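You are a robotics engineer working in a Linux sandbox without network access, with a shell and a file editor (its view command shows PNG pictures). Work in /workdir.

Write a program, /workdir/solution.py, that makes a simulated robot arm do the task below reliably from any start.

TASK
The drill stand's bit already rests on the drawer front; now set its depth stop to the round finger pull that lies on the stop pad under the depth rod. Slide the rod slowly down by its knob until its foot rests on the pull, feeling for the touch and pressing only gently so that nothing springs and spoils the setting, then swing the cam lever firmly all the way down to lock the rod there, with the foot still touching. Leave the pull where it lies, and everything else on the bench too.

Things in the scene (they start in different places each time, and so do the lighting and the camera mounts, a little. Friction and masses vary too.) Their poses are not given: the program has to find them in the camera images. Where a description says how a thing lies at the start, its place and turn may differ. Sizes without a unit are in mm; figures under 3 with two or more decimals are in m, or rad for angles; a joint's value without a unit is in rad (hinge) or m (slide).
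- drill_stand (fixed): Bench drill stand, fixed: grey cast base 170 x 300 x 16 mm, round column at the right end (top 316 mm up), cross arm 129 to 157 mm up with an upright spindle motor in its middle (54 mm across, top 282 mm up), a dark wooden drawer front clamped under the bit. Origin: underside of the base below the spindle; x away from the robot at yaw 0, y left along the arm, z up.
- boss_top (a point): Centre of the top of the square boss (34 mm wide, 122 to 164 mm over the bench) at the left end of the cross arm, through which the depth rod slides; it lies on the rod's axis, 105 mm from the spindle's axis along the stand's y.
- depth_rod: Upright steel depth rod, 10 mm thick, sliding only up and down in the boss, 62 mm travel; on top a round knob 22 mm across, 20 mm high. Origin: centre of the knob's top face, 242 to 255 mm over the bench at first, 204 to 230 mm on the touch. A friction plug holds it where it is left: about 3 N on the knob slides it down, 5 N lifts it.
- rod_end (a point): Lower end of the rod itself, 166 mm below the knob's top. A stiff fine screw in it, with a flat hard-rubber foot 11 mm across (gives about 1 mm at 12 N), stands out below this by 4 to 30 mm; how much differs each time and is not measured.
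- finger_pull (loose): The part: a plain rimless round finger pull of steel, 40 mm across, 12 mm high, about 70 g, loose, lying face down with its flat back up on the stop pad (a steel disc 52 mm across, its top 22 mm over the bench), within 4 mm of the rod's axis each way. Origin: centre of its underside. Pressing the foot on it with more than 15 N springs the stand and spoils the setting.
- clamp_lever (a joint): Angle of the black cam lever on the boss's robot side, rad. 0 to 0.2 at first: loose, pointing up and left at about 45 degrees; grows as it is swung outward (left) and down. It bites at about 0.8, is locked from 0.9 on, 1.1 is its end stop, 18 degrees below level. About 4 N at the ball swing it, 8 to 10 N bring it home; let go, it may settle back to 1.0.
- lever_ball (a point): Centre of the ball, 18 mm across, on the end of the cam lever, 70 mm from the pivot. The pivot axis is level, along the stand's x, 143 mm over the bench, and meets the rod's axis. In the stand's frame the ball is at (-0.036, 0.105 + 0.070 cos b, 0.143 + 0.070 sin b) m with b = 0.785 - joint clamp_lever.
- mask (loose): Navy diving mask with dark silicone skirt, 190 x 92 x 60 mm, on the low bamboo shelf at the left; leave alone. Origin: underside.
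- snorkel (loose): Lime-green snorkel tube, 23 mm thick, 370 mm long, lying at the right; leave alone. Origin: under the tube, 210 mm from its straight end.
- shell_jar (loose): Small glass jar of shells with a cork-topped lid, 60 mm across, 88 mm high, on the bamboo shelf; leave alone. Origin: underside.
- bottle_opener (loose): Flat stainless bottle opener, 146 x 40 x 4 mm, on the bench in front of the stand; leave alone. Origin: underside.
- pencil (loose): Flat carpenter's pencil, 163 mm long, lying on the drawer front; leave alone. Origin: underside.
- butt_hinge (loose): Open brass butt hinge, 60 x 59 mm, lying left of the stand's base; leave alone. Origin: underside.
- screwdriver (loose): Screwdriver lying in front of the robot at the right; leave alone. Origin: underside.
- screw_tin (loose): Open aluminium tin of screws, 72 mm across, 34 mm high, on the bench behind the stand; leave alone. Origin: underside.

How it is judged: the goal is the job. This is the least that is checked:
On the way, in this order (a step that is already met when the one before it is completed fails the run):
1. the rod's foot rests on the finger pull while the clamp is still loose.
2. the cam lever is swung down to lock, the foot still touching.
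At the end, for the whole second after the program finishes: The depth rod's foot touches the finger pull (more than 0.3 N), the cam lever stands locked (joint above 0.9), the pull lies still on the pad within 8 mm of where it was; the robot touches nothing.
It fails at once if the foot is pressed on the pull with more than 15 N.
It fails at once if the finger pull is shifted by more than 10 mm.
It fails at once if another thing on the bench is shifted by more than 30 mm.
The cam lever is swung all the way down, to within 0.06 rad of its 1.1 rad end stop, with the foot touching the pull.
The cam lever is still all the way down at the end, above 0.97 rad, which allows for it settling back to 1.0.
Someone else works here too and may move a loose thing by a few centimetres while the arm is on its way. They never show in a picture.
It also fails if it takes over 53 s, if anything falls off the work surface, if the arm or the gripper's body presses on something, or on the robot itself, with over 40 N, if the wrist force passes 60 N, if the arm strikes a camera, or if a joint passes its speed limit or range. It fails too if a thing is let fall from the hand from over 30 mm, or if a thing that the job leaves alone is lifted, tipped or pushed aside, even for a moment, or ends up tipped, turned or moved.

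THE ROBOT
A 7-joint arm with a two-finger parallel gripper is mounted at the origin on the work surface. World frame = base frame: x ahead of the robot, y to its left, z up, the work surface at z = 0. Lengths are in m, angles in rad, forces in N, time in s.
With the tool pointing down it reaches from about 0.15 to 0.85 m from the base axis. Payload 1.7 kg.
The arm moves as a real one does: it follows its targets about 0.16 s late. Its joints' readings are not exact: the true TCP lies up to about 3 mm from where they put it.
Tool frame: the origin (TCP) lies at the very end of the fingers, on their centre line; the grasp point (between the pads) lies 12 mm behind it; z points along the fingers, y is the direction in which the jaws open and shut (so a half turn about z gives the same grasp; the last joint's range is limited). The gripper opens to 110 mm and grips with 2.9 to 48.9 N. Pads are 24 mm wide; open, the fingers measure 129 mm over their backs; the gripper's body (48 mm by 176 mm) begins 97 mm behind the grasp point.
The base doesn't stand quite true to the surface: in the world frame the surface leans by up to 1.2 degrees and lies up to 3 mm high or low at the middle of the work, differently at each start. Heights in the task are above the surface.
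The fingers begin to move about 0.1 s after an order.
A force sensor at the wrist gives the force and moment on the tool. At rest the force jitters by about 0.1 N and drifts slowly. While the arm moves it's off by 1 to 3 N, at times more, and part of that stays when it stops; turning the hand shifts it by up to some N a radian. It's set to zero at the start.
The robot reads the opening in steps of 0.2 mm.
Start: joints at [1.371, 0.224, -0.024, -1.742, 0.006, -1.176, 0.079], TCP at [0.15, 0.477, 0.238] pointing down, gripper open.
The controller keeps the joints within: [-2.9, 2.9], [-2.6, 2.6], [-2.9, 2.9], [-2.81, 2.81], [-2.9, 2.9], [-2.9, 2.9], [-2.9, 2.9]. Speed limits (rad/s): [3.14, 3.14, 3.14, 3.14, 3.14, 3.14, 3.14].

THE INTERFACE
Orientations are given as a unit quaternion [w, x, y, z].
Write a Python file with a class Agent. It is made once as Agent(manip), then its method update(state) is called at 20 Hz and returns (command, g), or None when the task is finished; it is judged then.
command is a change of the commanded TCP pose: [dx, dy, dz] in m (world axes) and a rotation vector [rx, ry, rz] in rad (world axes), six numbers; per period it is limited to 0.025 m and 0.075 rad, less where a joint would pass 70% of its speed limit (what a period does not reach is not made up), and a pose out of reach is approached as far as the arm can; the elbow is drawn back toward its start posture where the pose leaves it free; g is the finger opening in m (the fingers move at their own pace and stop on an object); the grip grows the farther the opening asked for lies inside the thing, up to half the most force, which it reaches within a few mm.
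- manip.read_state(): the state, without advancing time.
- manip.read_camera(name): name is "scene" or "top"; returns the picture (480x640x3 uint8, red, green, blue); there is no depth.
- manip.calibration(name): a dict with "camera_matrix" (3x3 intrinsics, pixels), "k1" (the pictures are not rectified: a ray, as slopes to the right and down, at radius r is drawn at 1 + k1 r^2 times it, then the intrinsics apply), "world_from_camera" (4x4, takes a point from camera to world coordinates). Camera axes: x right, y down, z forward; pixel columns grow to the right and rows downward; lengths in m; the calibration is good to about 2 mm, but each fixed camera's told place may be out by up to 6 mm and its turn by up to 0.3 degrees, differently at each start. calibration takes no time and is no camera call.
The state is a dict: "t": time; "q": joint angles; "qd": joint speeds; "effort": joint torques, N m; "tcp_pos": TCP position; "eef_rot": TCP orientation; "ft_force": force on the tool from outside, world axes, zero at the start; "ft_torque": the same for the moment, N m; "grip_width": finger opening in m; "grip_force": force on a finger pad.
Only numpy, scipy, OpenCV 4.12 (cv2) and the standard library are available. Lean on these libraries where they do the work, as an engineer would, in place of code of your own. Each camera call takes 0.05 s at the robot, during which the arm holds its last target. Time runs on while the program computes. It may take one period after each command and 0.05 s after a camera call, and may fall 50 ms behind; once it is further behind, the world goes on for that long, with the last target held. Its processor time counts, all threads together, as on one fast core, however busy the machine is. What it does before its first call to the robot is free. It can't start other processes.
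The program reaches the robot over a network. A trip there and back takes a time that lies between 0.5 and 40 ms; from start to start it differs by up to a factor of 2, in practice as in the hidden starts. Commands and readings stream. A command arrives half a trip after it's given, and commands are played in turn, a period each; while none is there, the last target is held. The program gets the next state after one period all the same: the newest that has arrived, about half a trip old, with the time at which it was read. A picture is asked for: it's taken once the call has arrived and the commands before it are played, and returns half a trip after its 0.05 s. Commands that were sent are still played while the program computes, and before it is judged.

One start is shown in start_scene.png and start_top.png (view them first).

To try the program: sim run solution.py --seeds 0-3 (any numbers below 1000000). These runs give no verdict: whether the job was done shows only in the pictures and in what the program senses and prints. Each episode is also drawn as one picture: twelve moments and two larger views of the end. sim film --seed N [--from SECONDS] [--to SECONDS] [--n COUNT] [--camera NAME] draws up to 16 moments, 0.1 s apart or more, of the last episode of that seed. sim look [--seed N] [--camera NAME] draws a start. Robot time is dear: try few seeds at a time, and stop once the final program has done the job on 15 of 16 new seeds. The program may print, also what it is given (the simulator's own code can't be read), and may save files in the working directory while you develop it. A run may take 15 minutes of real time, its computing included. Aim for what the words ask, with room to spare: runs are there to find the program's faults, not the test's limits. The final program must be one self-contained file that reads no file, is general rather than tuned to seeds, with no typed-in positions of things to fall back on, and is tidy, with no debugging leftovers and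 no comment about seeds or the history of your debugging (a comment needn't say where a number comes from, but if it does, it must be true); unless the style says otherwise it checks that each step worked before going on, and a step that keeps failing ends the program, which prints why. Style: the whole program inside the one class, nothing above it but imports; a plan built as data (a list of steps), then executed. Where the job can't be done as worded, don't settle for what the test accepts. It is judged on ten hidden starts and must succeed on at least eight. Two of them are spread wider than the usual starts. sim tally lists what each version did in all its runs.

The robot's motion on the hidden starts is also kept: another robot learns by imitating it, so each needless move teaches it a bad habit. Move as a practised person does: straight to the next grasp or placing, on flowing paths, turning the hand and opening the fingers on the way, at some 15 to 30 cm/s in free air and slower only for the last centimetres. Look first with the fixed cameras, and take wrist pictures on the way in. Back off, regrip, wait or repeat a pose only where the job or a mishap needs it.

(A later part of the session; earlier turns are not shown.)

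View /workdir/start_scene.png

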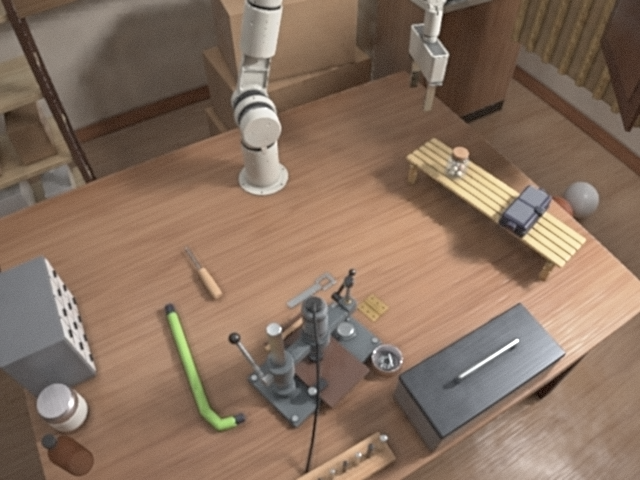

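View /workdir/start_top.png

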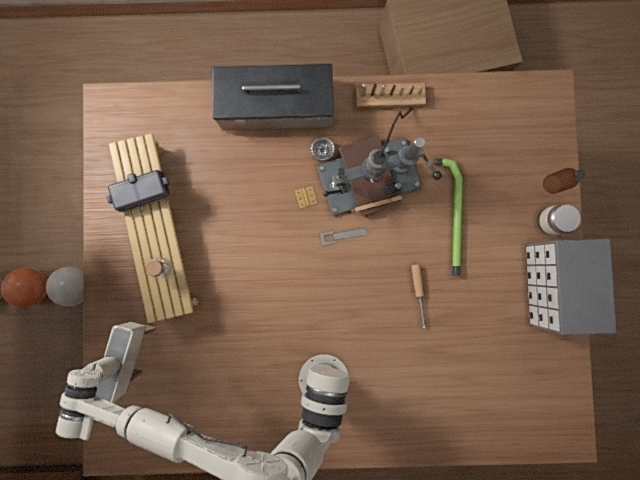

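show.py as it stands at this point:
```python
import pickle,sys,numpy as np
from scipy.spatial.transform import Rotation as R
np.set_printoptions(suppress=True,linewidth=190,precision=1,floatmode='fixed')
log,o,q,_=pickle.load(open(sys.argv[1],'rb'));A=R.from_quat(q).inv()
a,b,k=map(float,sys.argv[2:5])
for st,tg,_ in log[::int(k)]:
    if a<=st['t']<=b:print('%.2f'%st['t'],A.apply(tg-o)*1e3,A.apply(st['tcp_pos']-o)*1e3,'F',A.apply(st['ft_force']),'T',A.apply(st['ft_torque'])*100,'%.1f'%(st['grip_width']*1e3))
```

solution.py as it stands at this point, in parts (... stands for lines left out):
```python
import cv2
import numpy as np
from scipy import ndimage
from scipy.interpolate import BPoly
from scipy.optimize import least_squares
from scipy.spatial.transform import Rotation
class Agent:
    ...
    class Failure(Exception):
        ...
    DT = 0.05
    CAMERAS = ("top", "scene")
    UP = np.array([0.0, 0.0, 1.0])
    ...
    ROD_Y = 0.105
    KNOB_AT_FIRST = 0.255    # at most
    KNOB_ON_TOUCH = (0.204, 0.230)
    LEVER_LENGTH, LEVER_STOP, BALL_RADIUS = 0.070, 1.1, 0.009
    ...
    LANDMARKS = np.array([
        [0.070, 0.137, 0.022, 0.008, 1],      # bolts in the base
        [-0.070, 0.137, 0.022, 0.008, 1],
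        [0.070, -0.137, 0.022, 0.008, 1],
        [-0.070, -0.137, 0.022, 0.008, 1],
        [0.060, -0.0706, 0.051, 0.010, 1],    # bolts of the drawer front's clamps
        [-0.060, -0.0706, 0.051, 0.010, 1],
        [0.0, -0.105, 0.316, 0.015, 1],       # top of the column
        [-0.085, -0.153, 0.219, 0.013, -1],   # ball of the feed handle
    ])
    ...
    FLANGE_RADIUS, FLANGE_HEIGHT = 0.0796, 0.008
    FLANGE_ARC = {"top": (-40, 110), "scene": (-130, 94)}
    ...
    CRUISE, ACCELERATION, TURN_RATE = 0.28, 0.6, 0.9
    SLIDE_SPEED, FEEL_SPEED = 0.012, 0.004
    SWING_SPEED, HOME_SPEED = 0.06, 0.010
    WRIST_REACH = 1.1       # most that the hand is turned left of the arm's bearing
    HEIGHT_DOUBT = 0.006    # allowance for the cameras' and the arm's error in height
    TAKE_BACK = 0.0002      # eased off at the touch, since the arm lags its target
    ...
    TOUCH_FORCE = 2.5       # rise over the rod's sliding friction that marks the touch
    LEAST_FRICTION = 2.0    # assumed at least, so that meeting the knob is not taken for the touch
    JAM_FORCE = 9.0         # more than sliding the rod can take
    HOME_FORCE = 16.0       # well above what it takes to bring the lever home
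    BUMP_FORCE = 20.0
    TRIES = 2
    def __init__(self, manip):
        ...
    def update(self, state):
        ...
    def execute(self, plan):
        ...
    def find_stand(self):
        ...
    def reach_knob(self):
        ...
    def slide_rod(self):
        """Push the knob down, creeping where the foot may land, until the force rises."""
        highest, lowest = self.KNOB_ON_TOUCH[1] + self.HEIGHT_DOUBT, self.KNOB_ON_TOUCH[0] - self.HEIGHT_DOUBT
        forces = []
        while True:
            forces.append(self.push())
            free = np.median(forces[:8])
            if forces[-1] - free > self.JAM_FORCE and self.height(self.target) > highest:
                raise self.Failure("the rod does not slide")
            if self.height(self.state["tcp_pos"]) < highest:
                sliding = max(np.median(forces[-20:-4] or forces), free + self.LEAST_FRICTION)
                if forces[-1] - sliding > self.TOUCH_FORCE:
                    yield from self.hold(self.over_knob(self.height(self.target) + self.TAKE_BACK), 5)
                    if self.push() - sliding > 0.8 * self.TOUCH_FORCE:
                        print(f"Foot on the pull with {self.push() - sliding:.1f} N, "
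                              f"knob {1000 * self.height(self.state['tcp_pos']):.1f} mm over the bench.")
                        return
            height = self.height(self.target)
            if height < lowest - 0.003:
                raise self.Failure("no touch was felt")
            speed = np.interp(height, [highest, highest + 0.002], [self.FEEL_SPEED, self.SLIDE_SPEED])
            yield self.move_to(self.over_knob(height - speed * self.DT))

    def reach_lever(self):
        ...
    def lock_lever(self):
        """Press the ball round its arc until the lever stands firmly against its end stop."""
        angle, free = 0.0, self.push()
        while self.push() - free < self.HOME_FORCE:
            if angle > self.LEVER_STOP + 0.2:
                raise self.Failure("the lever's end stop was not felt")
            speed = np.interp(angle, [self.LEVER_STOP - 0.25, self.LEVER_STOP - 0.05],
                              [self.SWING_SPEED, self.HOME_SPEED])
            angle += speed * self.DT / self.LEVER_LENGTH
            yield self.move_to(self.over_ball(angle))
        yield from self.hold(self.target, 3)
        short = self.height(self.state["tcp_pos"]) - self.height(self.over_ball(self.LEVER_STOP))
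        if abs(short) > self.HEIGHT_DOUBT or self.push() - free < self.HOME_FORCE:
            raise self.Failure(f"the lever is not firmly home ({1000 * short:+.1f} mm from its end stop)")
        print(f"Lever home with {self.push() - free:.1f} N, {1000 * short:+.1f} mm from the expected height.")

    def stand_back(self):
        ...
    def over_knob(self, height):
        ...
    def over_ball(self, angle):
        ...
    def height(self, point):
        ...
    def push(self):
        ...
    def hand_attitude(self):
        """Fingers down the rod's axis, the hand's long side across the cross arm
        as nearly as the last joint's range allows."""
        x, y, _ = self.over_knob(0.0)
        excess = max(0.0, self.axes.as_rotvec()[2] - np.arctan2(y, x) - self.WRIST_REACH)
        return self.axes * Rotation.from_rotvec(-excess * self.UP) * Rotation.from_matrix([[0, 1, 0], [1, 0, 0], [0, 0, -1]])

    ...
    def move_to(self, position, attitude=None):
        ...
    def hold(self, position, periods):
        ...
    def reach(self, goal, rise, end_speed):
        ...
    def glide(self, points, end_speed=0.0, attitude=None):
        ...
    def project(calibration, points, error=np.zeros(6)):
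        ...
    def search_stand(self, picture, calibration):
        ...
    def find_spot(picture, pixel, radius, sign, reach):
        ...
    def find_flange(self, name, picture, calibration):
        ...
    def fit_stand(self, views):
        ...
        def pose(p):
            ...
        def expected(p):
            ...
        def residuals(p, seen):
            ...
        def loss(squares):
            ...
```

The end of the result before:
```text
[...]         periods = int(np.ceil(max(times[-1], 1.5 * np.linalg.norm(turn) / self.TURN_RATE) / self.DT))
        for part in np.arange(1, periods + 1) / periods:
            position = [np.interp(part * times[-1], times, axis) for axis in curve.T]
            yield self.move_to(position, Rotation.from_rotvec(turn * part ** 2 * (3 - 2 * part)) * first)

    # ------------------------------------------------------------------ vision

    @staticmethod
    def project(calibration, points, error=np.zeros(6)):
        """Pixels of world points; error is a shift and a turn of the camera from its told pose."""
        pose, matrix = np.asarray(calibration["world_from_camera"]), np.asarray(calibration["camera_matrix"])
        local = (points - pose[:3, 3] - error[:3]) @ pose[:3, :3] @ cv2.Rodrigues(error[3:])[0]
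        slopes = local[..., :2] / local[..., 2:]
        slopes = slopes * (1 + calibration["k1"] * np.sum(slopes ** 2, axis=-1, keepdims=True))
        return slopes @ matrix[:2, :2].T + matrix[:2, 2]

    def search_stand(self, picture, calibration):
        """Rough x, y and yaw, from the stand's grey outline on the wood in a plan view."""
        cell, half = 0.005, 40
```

```bash
cd /workdir; sim run solution.py --seeds 108-115 | grep -v drawn; sim tally; python3 - <<'E'
import cv2,glob,numpy as np
ims=[]
for s in range(100,116):
    im=cv2.imread(glob.glob('pics/film_*_%d.png'%s)[0])[675:,600:]
    ims.append(cv2.resize(im[150:370,210:430],None,fx=2.2,fy=2.2,interpolation=cv2.INTER_CUBIC))
cv2.imwrite('a.png',np.vstack([np.hstack(ims[i:i+4]) for i in range(0,16,4)]))
E
```

View /workdir/a.png

```text
seed 108: ran (14.88 s, 0.17 s of it while the program computed)
  peaks (forces smoothed over 0.04 s; joint_speed as a share of its limit): {'wrist_N': 23.57, 'joint_speed': 0.27}
  printed:
    Foot on the pull with 5.7 N, knob 222.3 mm over the bench.
    Lever home with 22.1 N, +2.1 mm from the expected height.
seed 109: ran (15.59 s, 0.15 s of it while the program computed)
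  peaks (forces smoothed over 0.04 s; joint_speed as a share of its limit): {'wrist_N': 23.66, 'joint_speed': 0.27}
  printed:
    Foot on the pull with 4.3 N, knob 217.7 mm over the bench.
    Lever home with 22.3 N, +1.3 mm from the expected height.
seed 110: ran (20.83 s, 0.3 s of it while the program computed)
  peaks (forces smoothed over 0.04 s; joint_speed as a share of its limit): {'wrist_N': 24.93, 'joint_speed': 0.23}
  printed:
    Foot on the pull with 4.0 N, knob 231.2 mm over the bench.
    Trying to lock the lever: the lever is not firmly home (+2.0 mm from its end stop).
    Lever home with 22.9 N, +2.8 mm from the expected height.
seed 111: ran (14.77 s, 0.16 s of it while the program computed)
  peaks (forces smoothed over 0.04 s; joint_speed as a share of its limit): {'wrist_N': 21.98, 'joint_speed': 0.22}
  printed:
    Foot on the pull with 5.8 N, knob 222.3 mm over the bench.
    Lever home with 20.8 N, +3.1 mm from the expected height.
seed 112: ran (17.84 s, 0.16 s of it while the program computed)
  peaks (forces smoothed over 0.04 s; joint_speed as a share of its limit): {'wrist_N': 24.97, 'joint_speed': 0.19}
  printed:
    Foot on the pull with 4.5 N, knob 210.3 mm over the bench.
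    Lever home with 23.4 N, -1.8 mm from the expected height.
seed 113: ran (15.82 s, 0.16 s of it while the program computed)
  peaks (forces smoothed over 0.04 s; joint_speed as a share of its limit): {'wrist_N': 25.0, 'joint_speed': 0.29}
  printed:
    Foot on the pull with 5.4 N, knob 219.7 mm over the bench.
    Lever home with 22.7 N, +0.3 mm from the expected height.
seed 114: ran (18.27 s, 0.16 s of it while the program computed)
  peaks (forces smoothed over 0.04 s; joint_speed as a share of its limit): {'wrist_N': 24.65, 'joint_speed': 0.25}
  printed:
    Foot on the pull with 4.6 N, knob 208.6 mm over the bench.
    Lever home with 22.8 N, +0.4 mm from the expected height.
seed 115: ran (15.47 s, 0.14 s of it while the program computed)
  peaks (forces smoothed over 0.04 s; joint_speed as a share of its limit): {'wrist_N': 26.45, 'joint_speed': 0.29}
  printed:
    Foot on the pull with 5.7 N, knob 217.6 mm over the bench.
    Lever home with 24.8 N, +2.7 mm from the expected height.
8 run
version 1, probe.py: 20 runs, on seeds 0-19; peak wrist force 0 N, highest fall 0 mm, largest shift of a thing to be left alone 0 mm
version 2, dev.py: 1 runs, on seeds 0; peak wrist force 29 N, highest fall 0 mm, largest shift of a thing to be left alone 1 mm
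version 3, dev.py: 4 runs, on seeds 3,7,10,14; peak wrist force 31 N, highest fall 0 mm, largest shift of a thing to be left alone 1 mm
version 4, dev.py: 1 runs, on seeds 5; peak wrist force 25 N, highest fall 0 mm, largest shift of a thing to be left alone 1 mm
version 5, solution.py as it stands: 16 runs, on seeds 100-115; peak wrist force 29 N, highest fall 0 mm, largest shift of a thing to be left alone 1 mm
```

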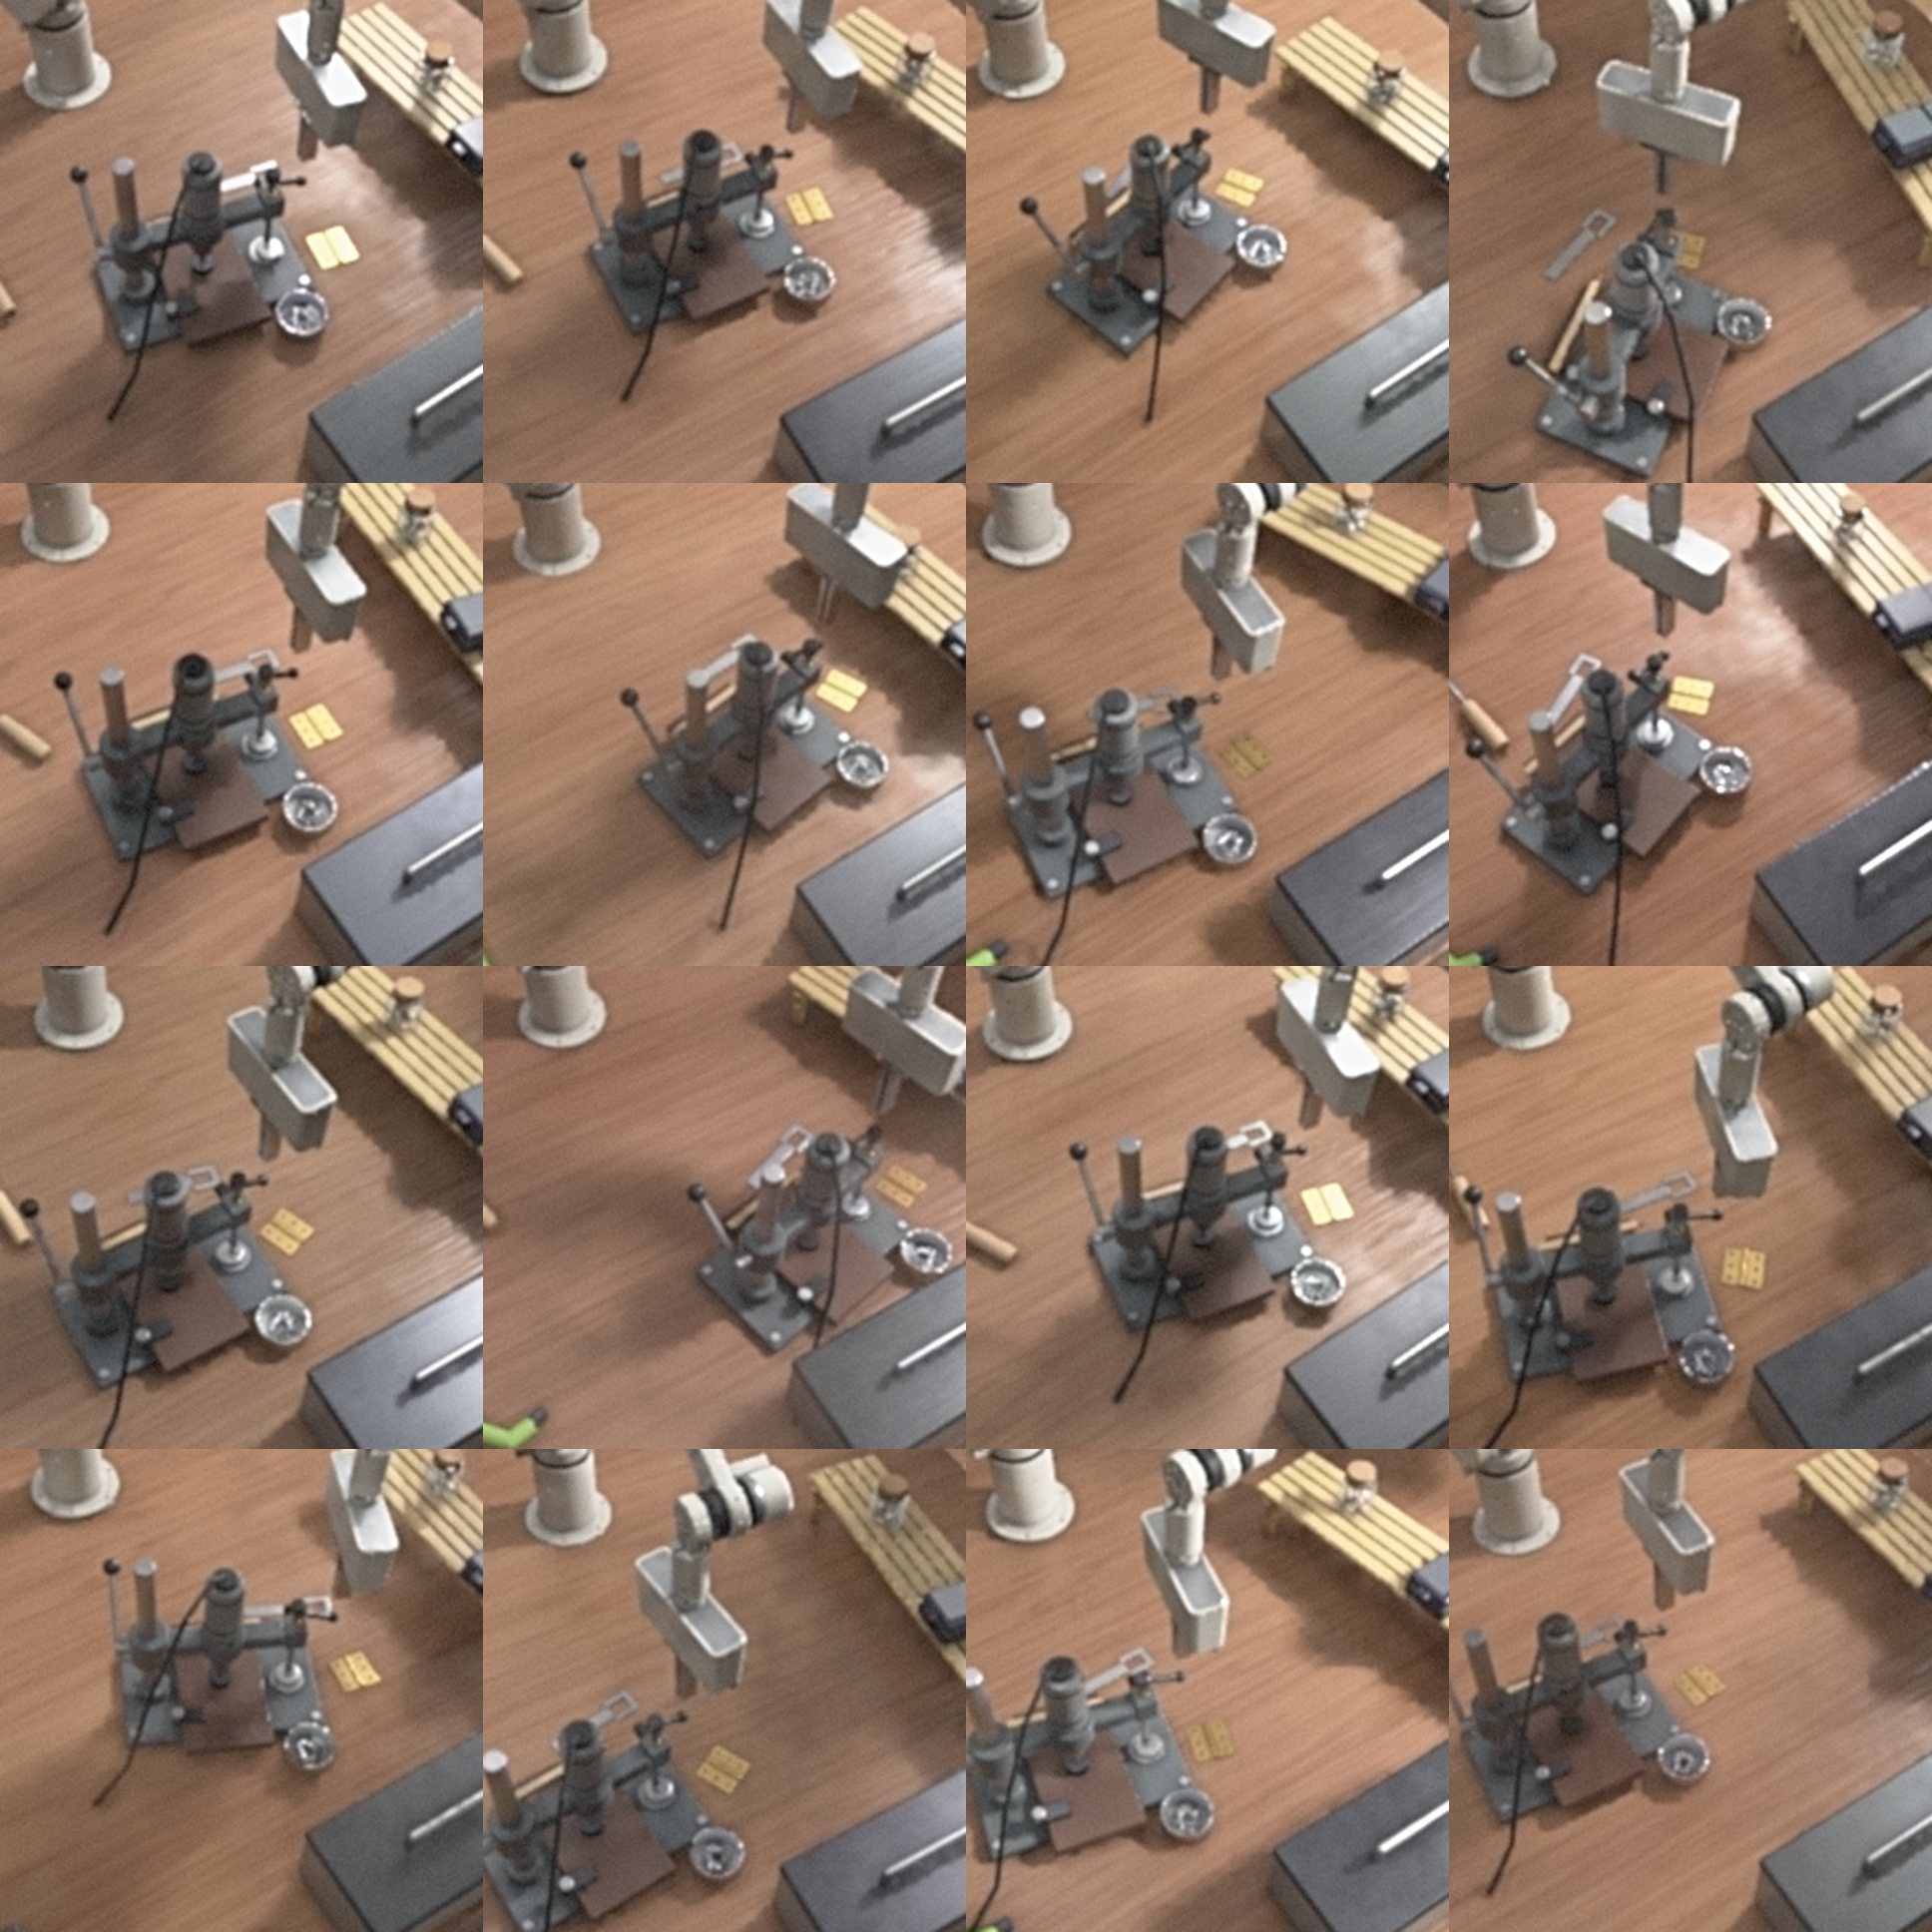

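```bash
cd /workdir; cat solution.py wrap.txt > dev.py; sim run dev.py --seeds 110; python3 show.py $(ls -t data/r_*|head -1) 7.5 11.5 1
```

```text
seed 110: ran (20.98 s, 0.3 s of it while the program computed)
  peaks (forces smoothed over 0.04 s; joint_speed as a share of its limit): {'wrist_N': 24.93, 'joint_speed': 0.23}
  printed:
    Foot on the pull with 4.0 N, knob 231.2 mm over the bench.
    Trying to lock the lever: the lever is not firmly home (+2.0 mm from its end stop).
    Lever home with 22.9 N, +2.8 mm from the expected height.
    /workdir/data/r_55259.pkl
seed 110 drawn, picture: /workdir/pics/film_43_110.png
1 run
7.50 [-20.2 132.1 250.1] [ -3.1 106.1 236.5] F [ 1.3 -0.5 -1.0] T [-6.9 -2.0 -0.1] 0.5
7.55 [-25.9 139.4 248.8] [ -5.0 109.6 240.5] F [-0.2 -0.8 -0.0] T [-5.1 -2.5  0.6] 0.5
7.60 [-30.5 145.3 244.5] [ -8.0 114.8 244.3] F [ 0.3 -1.4  0.4] T [-3.1 -3.8 -0.4] 0.5
7.65 [-33.1 148.6 237.7] [-11.9 121.6 247.6] F [ 0.1 -0.2  1.3] T [-4.3 -2.0 -0.7] 0.5
7.70 [-34.3 150.0 230.6] [-16.7 129.2 249.5] F [ 0.5 -0.0  1.6] T [ 1.9 -1.5  0.8] 0.5
7.75 [-34.9 150.5 224.0] [-22.2 136.3 249.0] F [-0.0  0.4  0.7] T [1.3 4.4 0.1] 0.5
7.80 [-35.1 150.8 218.0] [-26.7 142.5 245.9] F [-0.4  0.2 -0.0] T [ 5.0  4.7 -0.5] 0.5
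7.85 [-35.3 150.8 212.7] [-30.3 146.8 240.9] F [0.1 1.2 1.1] T [ 4.8  4.9 -0.9] 0.5
7.90 [-35.4 150.9 208.1] [-32.7 149.1 234.9] F [0.4 0.9 0.5] T [4.2 4.8 2.0] 0.5
7.95 [-35.4 150.9 204.2] [-34.2 150.2 228.5] F [ 0.3  0.2 -0.1] T [0.9 1.6 2.6] 0.5
8.00 [-35.5 150.9 201.0] [-34.9 150.7 222.1] F [-0.5  0.7  0.1] T [-1.5  2.7  0.7] 0.5
8.05 [-35.5 153.2 198.8] [-35.3 150.9 216.4] F [ 0.4 -0.1 -0.1] T [-0.5  2.7 -0.6] 0.5
8.10 [-35.5 155.5 196.6] [-35.5 151.0 211.3] F [0.0 0.3 0.5] T [-2.2  3.5 -0.7] 0.5
8.15 [-35.5 157.7 194.2] [-35.5 151.1 207.0] F [0.9 0.4 0.2] T [-1.4  2.0  0.0] 0.5
8.20 [-35.5 159.7 191.8] [-35.5 151.5 203.5] F [ 0.4  0.3 -0.1] T [-3.0  0.7 -0.2] 0.5
8.25 [-35.5 161.7 189.3] [-35.3 152.6 200.8] F [-0.9 -0.3 -0.4] T [-2.5  1.5  1.6] 0.5
8.30 [-35.5 163.6 186.8] [-35.0 154.2 198.4] F [ 0.1 -0.5  0.3] T [-2.7  0.2 -0.4] 0.5
8.35 [-35.5 165.3 184.2] [-34.8 155.6 196.3] F [-0.2 -2.3  3.2] T [-45.0  12.0   0.6] 0.5
8.40 [-35.5 166.9 181.5] [-34.7 157.6 194.1] F [-1.5 -1.4  2.4] T [-45.0  14.1  -0.3] 0.5
8.45 [-35.5 168.5 178.7] [-34.7 159.8 191.6] F [-1.6 -1.7  2.6] T [-47.9  11.2  -2.2] 0.5
8.50 [-35.5 169.9 176.0] [-34.8 161.9 189.0] F [-1.8 -1.6  2.9] T [-52.8   7.7  -0.0] 0.5
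8.55 [-35.5 171.1 173.1] [-34.9 163.8 186.2] F [-0.4 -2.3  2.6] T [-54.5   1.6   0.2] 0.5
8.60 [-35.5 172.3 170.3] [-34.9 165.7 183.5] F [ 0.0 -2.2  2.5] T [-53.8  -2.2   0.9] 0.5
8.65 [-35.4 173.3 167.3] [-34.9 167.4 180.7] F [ 0.0 -2.3  2.7] T [-56.8  -2.8  -1.9] 0.5
8.70 [-35.4 174.2 164.4] [-35.0 168.9 177.9] F [-0.0 -3.1  2.7] T [-59.7  -5.0  -1.0] 0.5
8.75 [-35.4 175.0 161.5] [-35.0 170.3 175.0] F [-0.1 -2.9  2.3] T [-61.7  -7.4  -2.6] 0.5
8.80 [-35.4 175.7 158.5] [-35.0 171.6 172.2] F [ 0.3 -2.6  2.2] T [-57.7  -9.7  -2.3] 0.5
8.85 [-35.4 176.2 155.5] [-35.0 172.7 169.3] F [ 0.5 -2.5  2.7] T [-61.1 -11.4  -2.0] 0.5
8.90 [-35.4 176.6 152.5] [-35.0 173.7 166.4] F [ 1.4 -3.4  2.6] T [-61.4 -13.3  -1.0] 0.5
8.95 [-35.4 176.9 149.5] [-35.0 174.6 163.4] F [ 0.5 -2.8  2.5] T [-61.6 -17.5  -1.2] 0.5
9.00 [-35.4 177.0 146.5] [-35.0 175.3 160.5] F [ 0.7 -3.1  2.8] T [-63.5 -19.4  -0.1] 0.5
9.05 [-35.4 177.0 143.6] [-35.0 175.9 157.5] F [ 0.7 -3.2  2.9] T [-64.5 -19.3  -0.6] 0.5
9.10 [-35.4 176.9 141.2] [-35.0 176.4 154.5] F [ 1.1 -3.2  3.2] T [-63.9 -22.8  -1.4] 0.5
9.15 [-35.4 176.8 139.3] [-35.0 176.7 151.5] F [ 0.8 -2.5  3.7] T [-65.8 -27.5   0.1] 0.5
9.20 [-35.4 176.7 137.7] [-35.0 177.0 148.6] F [ 1.1 -2.2  3.6] T [-60.5 -25.3   0.8] 0.5
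9.25 [-35.4 176.5 136.4] [-35.0 177.1 145.8] F [ 1.7 -2.7  3.6] T [-61.8 -31.4   1.3] 0.5
9.30 [-35.4 176.4 135.3] [-35.1 177.1 143.4] F [ 1.6 -2.7  4.0] T [-63.7 -34.7   2.5] 0.5
9.35 [-35.4 176.3 134.5] [-35.1 177.1 141.3] F [ 1.6 -3.5  4.4] T [-67.6 -36.3  -0.3] 0.5
9.40 [-35.4 176.1 133.8] [-35.1 177.0 139.5] F [ 2.3 -3.1  4.7] T [-72.4 -39.6  -1.2] 0.5
9.45 [-35.4 176.0 133.2] [-35.2 177.0 138.1] F [ 2.3 -2.6  4.2] T [-70.6 -38.7   0.9] 0.5
9.50 [-35.4 176.0 132.7] [-35.3 177.0 136.9] F [ 2.4 -3.2  4.5] T [-76.8 -40.4   1.0] 0.5
9.55 [-35.4 175.9 132.2] [-35.3 176.9 135.9] F [ 2.3 -3.1  4.6] T [-80.6 -39.4  -0.7] 0.5
9.60 [-35.4 175.8 131.7] [-35.4 176.9 135.1] F [ 1.9 -3.2  4.7] T [-84.0 -40.3  -0.2] 0.5
9.65 [-35.4 175.7 131.3] [-35.5 176.9 134.4] F [ 1.7 -3.2  4.9] T [-80.4 -36.7   0.0] 0.5
9.70 [-35.4 175.6 130.8] [-35.5 176.9 133.8] F [ 1.7 -3.4  5.3] T [-84.7 -40.2  -0.3] 0.5
9.75 [-35.4 175.5 130.3] [-35.5 176.8 133.3] F [ 1.8 -3.5  5.0] T [-84.7 -38.9   1.1] 0.5
9.80 [-35.4 175.5 130.3] [-35.5 177.1 133.0] F [-2.8  0.1 16.2] T [-53.9 -18.5  -2.4] 0.5
9.85 [-35.4 175.5 130.3] [-35.3 177.5 132.9] F [ 0.9 -1.3 26.5] T [-71.9  13.1  -2.9] 0.5
9.90 [-35.4 175.5 130.3] [-35.3 177.7 132.6] F [-0.2  0.1  6.4] T [-1.9 -0.5  3.1] 0.5
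9.95 [-35.4 175.5 131.1] [-35.3 177.8 131.9] F [ 1.0 -0.2  8.6] T [-18.3 -18.0   0.0] 0.5
10.00 [-35.4 175.5 133.2] [-35.3 177.8 131.8] F [ 0.8 -0.6  8.9] T [-20.0 -15.2   2.2] 0.5
10.05 [-35.4 175.5 136.8] [-35.3 177.8 131.8] F [ 0.7 -0.4  9.1] T [-19.8 -16.7   2.3] 0.5
10.10 [-35.3 175.5 141.8] [-35.3 177.8 131.8] F [ 0.8 -0.2  9.1] T [-19.5 -15.1   0.7] 0.5
10.15 [-35.2 175.5 148.2] [-35.4 177.7 131.9] F [1.7 0.2 6.8] T [ -4.5 -34.3   2.0] 0.5
10.20 [-35.1 175.5 156.1] [-35.7 177.6 133.1] F [-3.1 -1.2 12.7] T [  8.3 -15.0   3.3] 0.5
10.25 [-35.0 175.5 165.4] [-36.5 177.2 135.4] F [ 0.3  0.3 -0.3] T [ 0.6 -0.6  0.5] 0.5
10.30 [-34.8 175.6 176.1] [-37.8 176.6 138.5] F [ 0.7  0.6 -0.8] T [-2.3  2.1  0.0] 0.5
10.35 [-34.7 175.6 188.3] [-38.1 176.4 144.0] F [-0.4 -0.6 -0.7] T [-3.4  4.1 -0.3] 0.5
10.40 [-34.5 175.6 200.9] [-37.6 176.5 151.6] F [ 0.5 -0.4 -0.5] T [-2.0 -0.1 -0.3] 0.5
10.45 [-34.3 175.6 212.7] [-37.0 176.7 160.7] F [ 0.0  1.0 -1.1] T [-1.8  1.3  0.3] 0.5
10.50 [-34.2 175.6 223.8] [-36.6 176.8 170.9] F [-1.0 -0.9 -1.5] T [-1.7  1.1  0.5] 0.5
10.55 [-34.0 175.7 234.2] [-36.3 176.9 182.1] F [-0.5 -0.9  0.1] T [-1.2  1.4  2.2] 0.5
10.60 [-33.9 175.7 243.8] [-35.9 177.1 193.9] F [-1.2  0.8  0.4] T [-0.0  1.4  1.1] 0.5
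10.65 [-33.8 175.7 252.8] [-35.6 177.3 205.6] F [-1.5  1.5 -0.2] T [-0.2  1.7 -0.6] 0.5
10.70 [-33.7 175.7 261.0] [-35.3 177.4 216.9] F [-0.7  0.7 -0.8] T [-1.6  1.2  0.7] 0.5
10.75 [-33.5 175.7 268.5] [-35.1 177.5 227.6] F [ 0.8 -0.4 -0.4] T [-2.2  1.6  0.6] 0.5
10.80 [-33.5 175.7 275.3] [-34.9 177.6 237.6] F [0.5 0.1 0.5] T [-2.8  0.7  0.8] 0.5
10.85 [-33.4 175.7 281.4] [-34.8 177.7 246.9] F [-1.1  0.1  0.7] T [-2.8  2.1  0.2] 0.5
10.90 [-33.3 175.8 286.8] [-34.7 177.7 255.5] F [-0.9 -0.5  0.2] T [-2.9  2.3  0.7] 0.5
10.95 [-33.2 175.8 291.5] [-34.7 177.8 263.3] F [ 0.5 -0.3  1.5] T [-1.5  0.5 -0.9] 0.5
11.00 [-33.2 175.8 295.4] [-34.6 177.8 270.5] F [-0.4  0.4 -0.2] T [-2.3 -0.7 -1.6] 0.5
11.05 [-33.1 175.8 298.6] [-34.4 177.7 276.9] F [ 0.7 -0.1  1.0] T [-1.1  1.6  0.0] 0.5
11.10 [-33.1 175.8 301.1] [-34.2 177.5 282.8] F [-0.1  0.1  0.7] T [-1.4  1.9 -1.2] 0.5
11.15 [-33.1 175.8 302.9] [-33.9 177.3 288.0] F [-0.4 -0.2  0.3] T [ 0.0  0.5 -1.3] 0.5
11.20 [-33.1 175.8 303.8] [-33.7 177.0 292.5] F [-0.0  0.7 -0.0] T [-1.7  1.0  0.0] 0.5
11.25 [-33.1 175.8 304.4] [-33.5 176.8 296.2] F [0.5 0.9 0.3] T [-1.3  0.1  1.6] 0.5
11.30 [-34.8 176.6 304.4] [-33.3 176.7 299.1] F [-0.8  1.1  0.4] T [-1.8  2.5 -0.6] 0.5
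11.35 [-36.5 177.5 304.4] [-33.2 176.5 301.3] F [0.2 0.8 0.3] T [-1.7 -0.5  1.9] 0.5
11.40 [-39.2 178.8 304.4] [-33.2 176.4 302.7] F [ 0.1  0.6 -0.2] T [-3.0  0.5  1.0] 0.5
11.45 [-43.8 181.0 304.5] [-33.5 176.4 303.6] F [ 0.5  0.0 -0.1] T [-1.0  1.8  0.9] 0.5
11.50 [-49.7 183.9 304.5] [-34.0 176.5 304.4] F [ 0.2  0.3 -0.1] T [-3.9 -0.6  1.6] 0.5
```

```bash
cd /workdir; cat > edit4.py <<'E'
s=open('solution.py').read()
def rep(a,b):
    global s
    assert a in s,a
    s=s.replace(a,b)
rep('''        while self.push() - free < self.HOME_FORCE:
''','''        while True:
            if self.push() - free > self.HOME_FORCE:
                yield from self.hold(self.target, 3)
                if self.push() - free > self.HOME_FORCE:
                    break
''')
rep('''        yield from self.hold(self.target, 3)
        short''','''        short''')
rep('''        if abs(short) > self.HEIGHT_DOUBT or self.push() - free < self.HOME_FORCE:
            raise self.Failure(f"the lever is not firmly home ({1000 * short:+.1f} mm from its end stop)")''','''        if abs(short) > self.HEIGHT_DOUBT:
            raise self.Failure(f"the fingers were stopped {1000 * short:+.1f} mm from the lever's end stop")''')
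rep('''        return self.axes * Rotation.from_rotvec(-excess * self.UP) * Rotation.from_matrix([[0, 1, 0], [1, 0, 0], [0, 0, -1]])''','''        down = Rotation.from_matrix([[0, 1, 0], [1, 0, 0], [0, 0, -1]])
        return self.axes * Rotation.from_rotvec(-excess * self.UP) * down''')
open('solution.py','w').write(s)
E
python3 edit4.py; sim run solution.py --seeds 110,200,201,202 | grep -v drawn
```

```text
seed 110: ran (12.52 s, 0.15 s of it while the program computed)
  peaks (forces smoothed over 0.04 s; joint_speed as a share of its limit): {'wrist_N': 22.98, 'joint_speed': 0.22}
  printed:
    Foot on the pull with 4.0 N, knob 231.2 mm over the bench.
    Lever home with 21.9 N, +1.5 mm from the expected height.
seed 200: ran (17.31 s, 0.15 s of it while the program computed)
  peaks (forces smoothed over 0.04 s; joint_speed as a share of its limit): {'wrist_N': 23.41, 'joint_speed': 0.31}
  printed:
    Foot on the pull with 4.5 N, knob 209.8 mm over the bench.
    Lever home with 23.0 N, +2.2 mm from the expected height.
seed 201: ran (16.82 s, 0.14 s of it while the program computed)
  peaks (forces smoothed over 0.04 s; joint_speed as a share of its limit): {'wrist_N': 27.57, 'joint_speed': 0.32}
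  printed:
    Foot on the pull with 5.1 N, knob 215.5 mm over the bench.
    Lever home with 25.3 N, -2.0 mm from the expected height.
seed 202: ran (19.57 s, 0.15 s of it while the program computed)
  peaks (forces smoothed over 0.04 s; joint_speed as a share of its limit): {'wrist_N': 23.46, 'joint_speed': 0.23}
  printed:
    Foot on the pull with 4.3 N, knob 204.0 mm over the bench.
    Lever home with 21.3 N, -1.8 mm from the expected height.
4 run
```

```bash
cd /workdir; sim run solution.py --seeds 203-215 | grep -v -e drawn -e printed; sim tally | tail -2; python3 - <<'E'
import cv2,glob,numpy as np
ims=[]
for s in range(200,216):
    im=cv2.imread(glob.glob('pics/film_*_%d.png'%s)[0])[675:,600:]
    ims.append(cv2.resize(im[160:380,210:430],None,fx=2.2,fy=2.2,interpolation=cv2.INTER_CUBIC))
cv2.imwrite('a.png',np.vstack([np.hstack(ims[i:i+4]) for i in range(0,16,4)]))
E
```

View /workdir/a.png

```text
seed 203: ran (12.84 s, 0.17 s of it while the program computed)
  peaks (forces smoothed over 0.04 s; joint_speed as a share of its limit): {'wrist_N': 25.1, 'joint_speed': 0.24}
    Foot on the pull with 4.6 N, knob 230.2 mm over the bench.
    Lever home with 23.9 N, +0.9 mm from the expected height.
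seed 204: ran (12.07 s, 0.17 s of it while the program computed)
  peaks (forces smoothed over 0.04 s; joint_speed as a share of its limit): {'wrist_N': 25.65, 'joint_speed': 0.26}
    Foot on the pull with 4.0 N, knob 231.6 mm over the bench.
    Lever home with 23.6 N, +2.0 mm from the expected height.
seed 205: ran (18.97 s, 0.17 s of it while the program computed)
  peaks (forces smoothed over 0.04 s; joint_speed as a share of its limit): {'wrist_N': 24.27, 'joint_speed': 0.21}
    Foot on the pull with 4.4 N, knob 206.8 mm over the bench.
    Lever home with 22.8 N, +1.1 mm from the expected height.
seed 206: ran (15.55 s, 0.14 s of it while the program computed)
  peaks (forces smoothed over 0.04 s; joint_speed as a share of its limit): {'wrist_N': 24.48, 'joint_speed': 0.27}
    Foot on the pull with 5.6 N, knob 219.4 mm over the bench.
    Lever home with 23.3 N, +0.7 mm from the expected height.
seed 207: ran (16.77 s, 0.14 s of it while the program computed)
  peaks (forces smoothed over 0.04 s; joint_speed as a share of its limit): {'wrist_N': 23.01, 'joint_speed': 0.27}
    Foot on the pull with 5.1 N, knob 213.9 mm over the bench.
    Lever home with 22.7 N, +1.3 mm from the expected height.
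seed 208: ran (16.52 s, 0.13 s of it while the program computed)
  peaks (forces smoothed over 0.04 s; joint_speed as a share of its limit): {'wrist_N': 25.3, 'joint_speed': 0.34}
    Foot on the pull with 4.5 N, knob 211.4 mm over the bench.
    Lever home with 25.2 N, +2.9 mm from the expected height.
seed 209: ran (12.37 s, 0.13 s of it while the program computed)
  peaks (forces smoothed over 0.04 s; joint_speed as a share of its limit): {'wrist_N': 24.88, 'joint_speed': 0.23}
    Foot on the pull with 4.5 N, knob 229.5 mm over the bench.
    Lever home with 22.6 N, +2.2 mm from the expected height.
seed 210: ran (18.85 s, 0.17 s of it while the program computed)
  peaks (forces smoothed over 0.04 s; joint_speed as a share of its limit): {'wrist_N': 23.28, 'joint_speed': 0.22}
    Foot on the pull with 4.6 N, knob 206.6 mm over the bench.
    Lever home with 22.4 N, -0.6 mm from the expected height.
seed 211: ran (13.59 s, 0.15 s of it while the program computed)
  peaks (forces smoothed over 0.04 s; joint_speed as a share of its limit): {'wrist_N': 25.84, 'joint_speed': 0.35}
    Foot on the pull with 3.9 N, knob 227.3 mm over the bench.
    Lever home with 24.5 N, -0.4 mm from the expected height.
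seed 212: ran (15.6 s, 0.15 s of it while the program computed)
  peaks (forces smoothed over 0.04 s; joint_speed as a share of its limit): {'wrist_N': 28.75, 'joint_speed': 0.35}
    Foot on the pull with 5.3 N, knob 216.7 mm over the bench.
    Lever home with 26.7 N, +3.7 mm from the expected height.
seed 213: ran (15.67 s, 0.16 s of it while the program computed)
  peaks (forces smoothed over 0.04 s; joint_speed as a share of its limit): {'wrist_N': 25.55, 'joint_speed': 0.28}
    Foot on the pull with 5.0 N, knob 218.5 mm over the bench.
    Lever home with 23.7 N, +1.7 mm from the expected height.
seed 214: ran (13.92 s, 0.15 s of it while the program computed)
  peaks (forces smoothed over 0.04 s; joint_speed as a share of its limit): {'wrist_N': 22.71, 'joint_speed': 0.29}
    Foot on the pull with 5.1 N, knob 223.0 mm over the bench.
    Lever home with 21.8 N, +3.9 mm from the expected height.
seed 215: ran (15.37 s, 0.17 s of it while the program computed)
  peaks (forces smoothed over 0.04 s; joint_speed as a share of its limit): {'wrist_N': 29.36, 'joint_speed': 0.34}
    Foot on the pull with 5.9 N, knob 218.8 mm over the bench.
    Lever home with 24.9 N, +0.1 mm from the expected height.
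13 run
version 6, dev.py: 1 runs, on seeds 110; peak wrist force 25 N, highest fall 0 mm, largest shift of a thing to be left alone 1 mm
version 7, solution.py as it stands: 17 runs, on seeds 110,200-215; peak wrist force 29 N, highest fall 0 mm, largest shift of a thing to be left alone 1 mm
```

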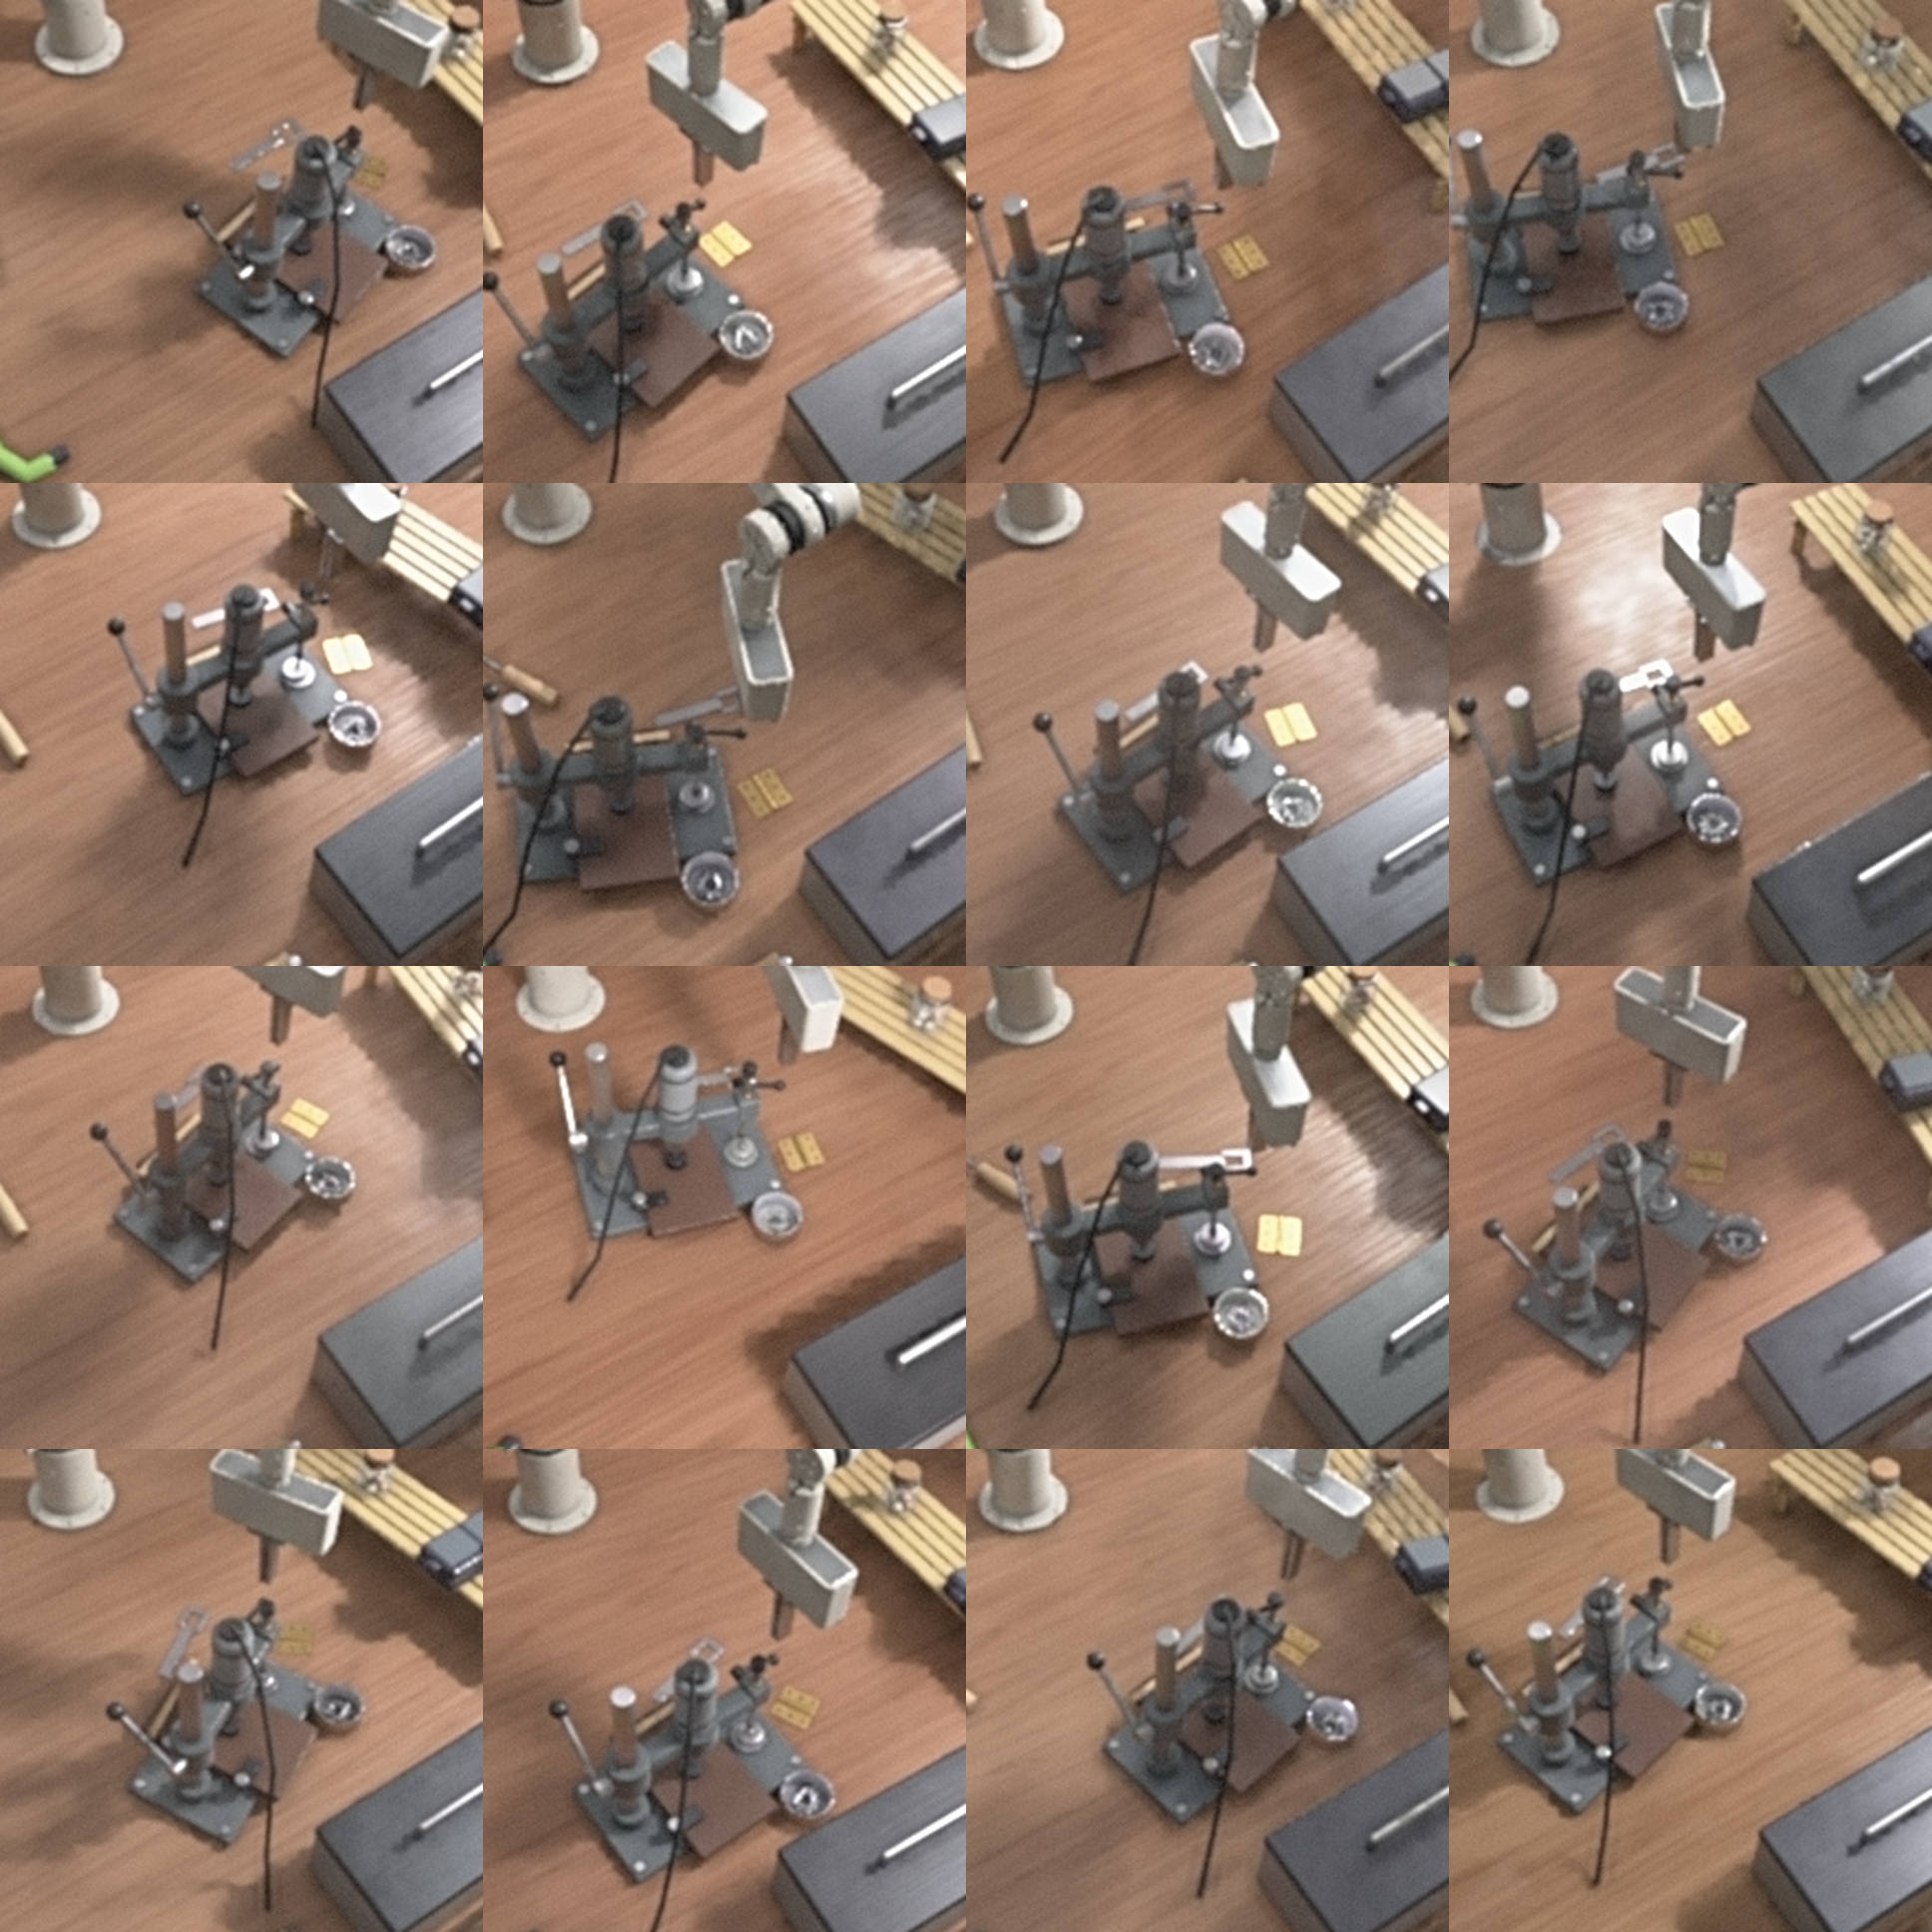

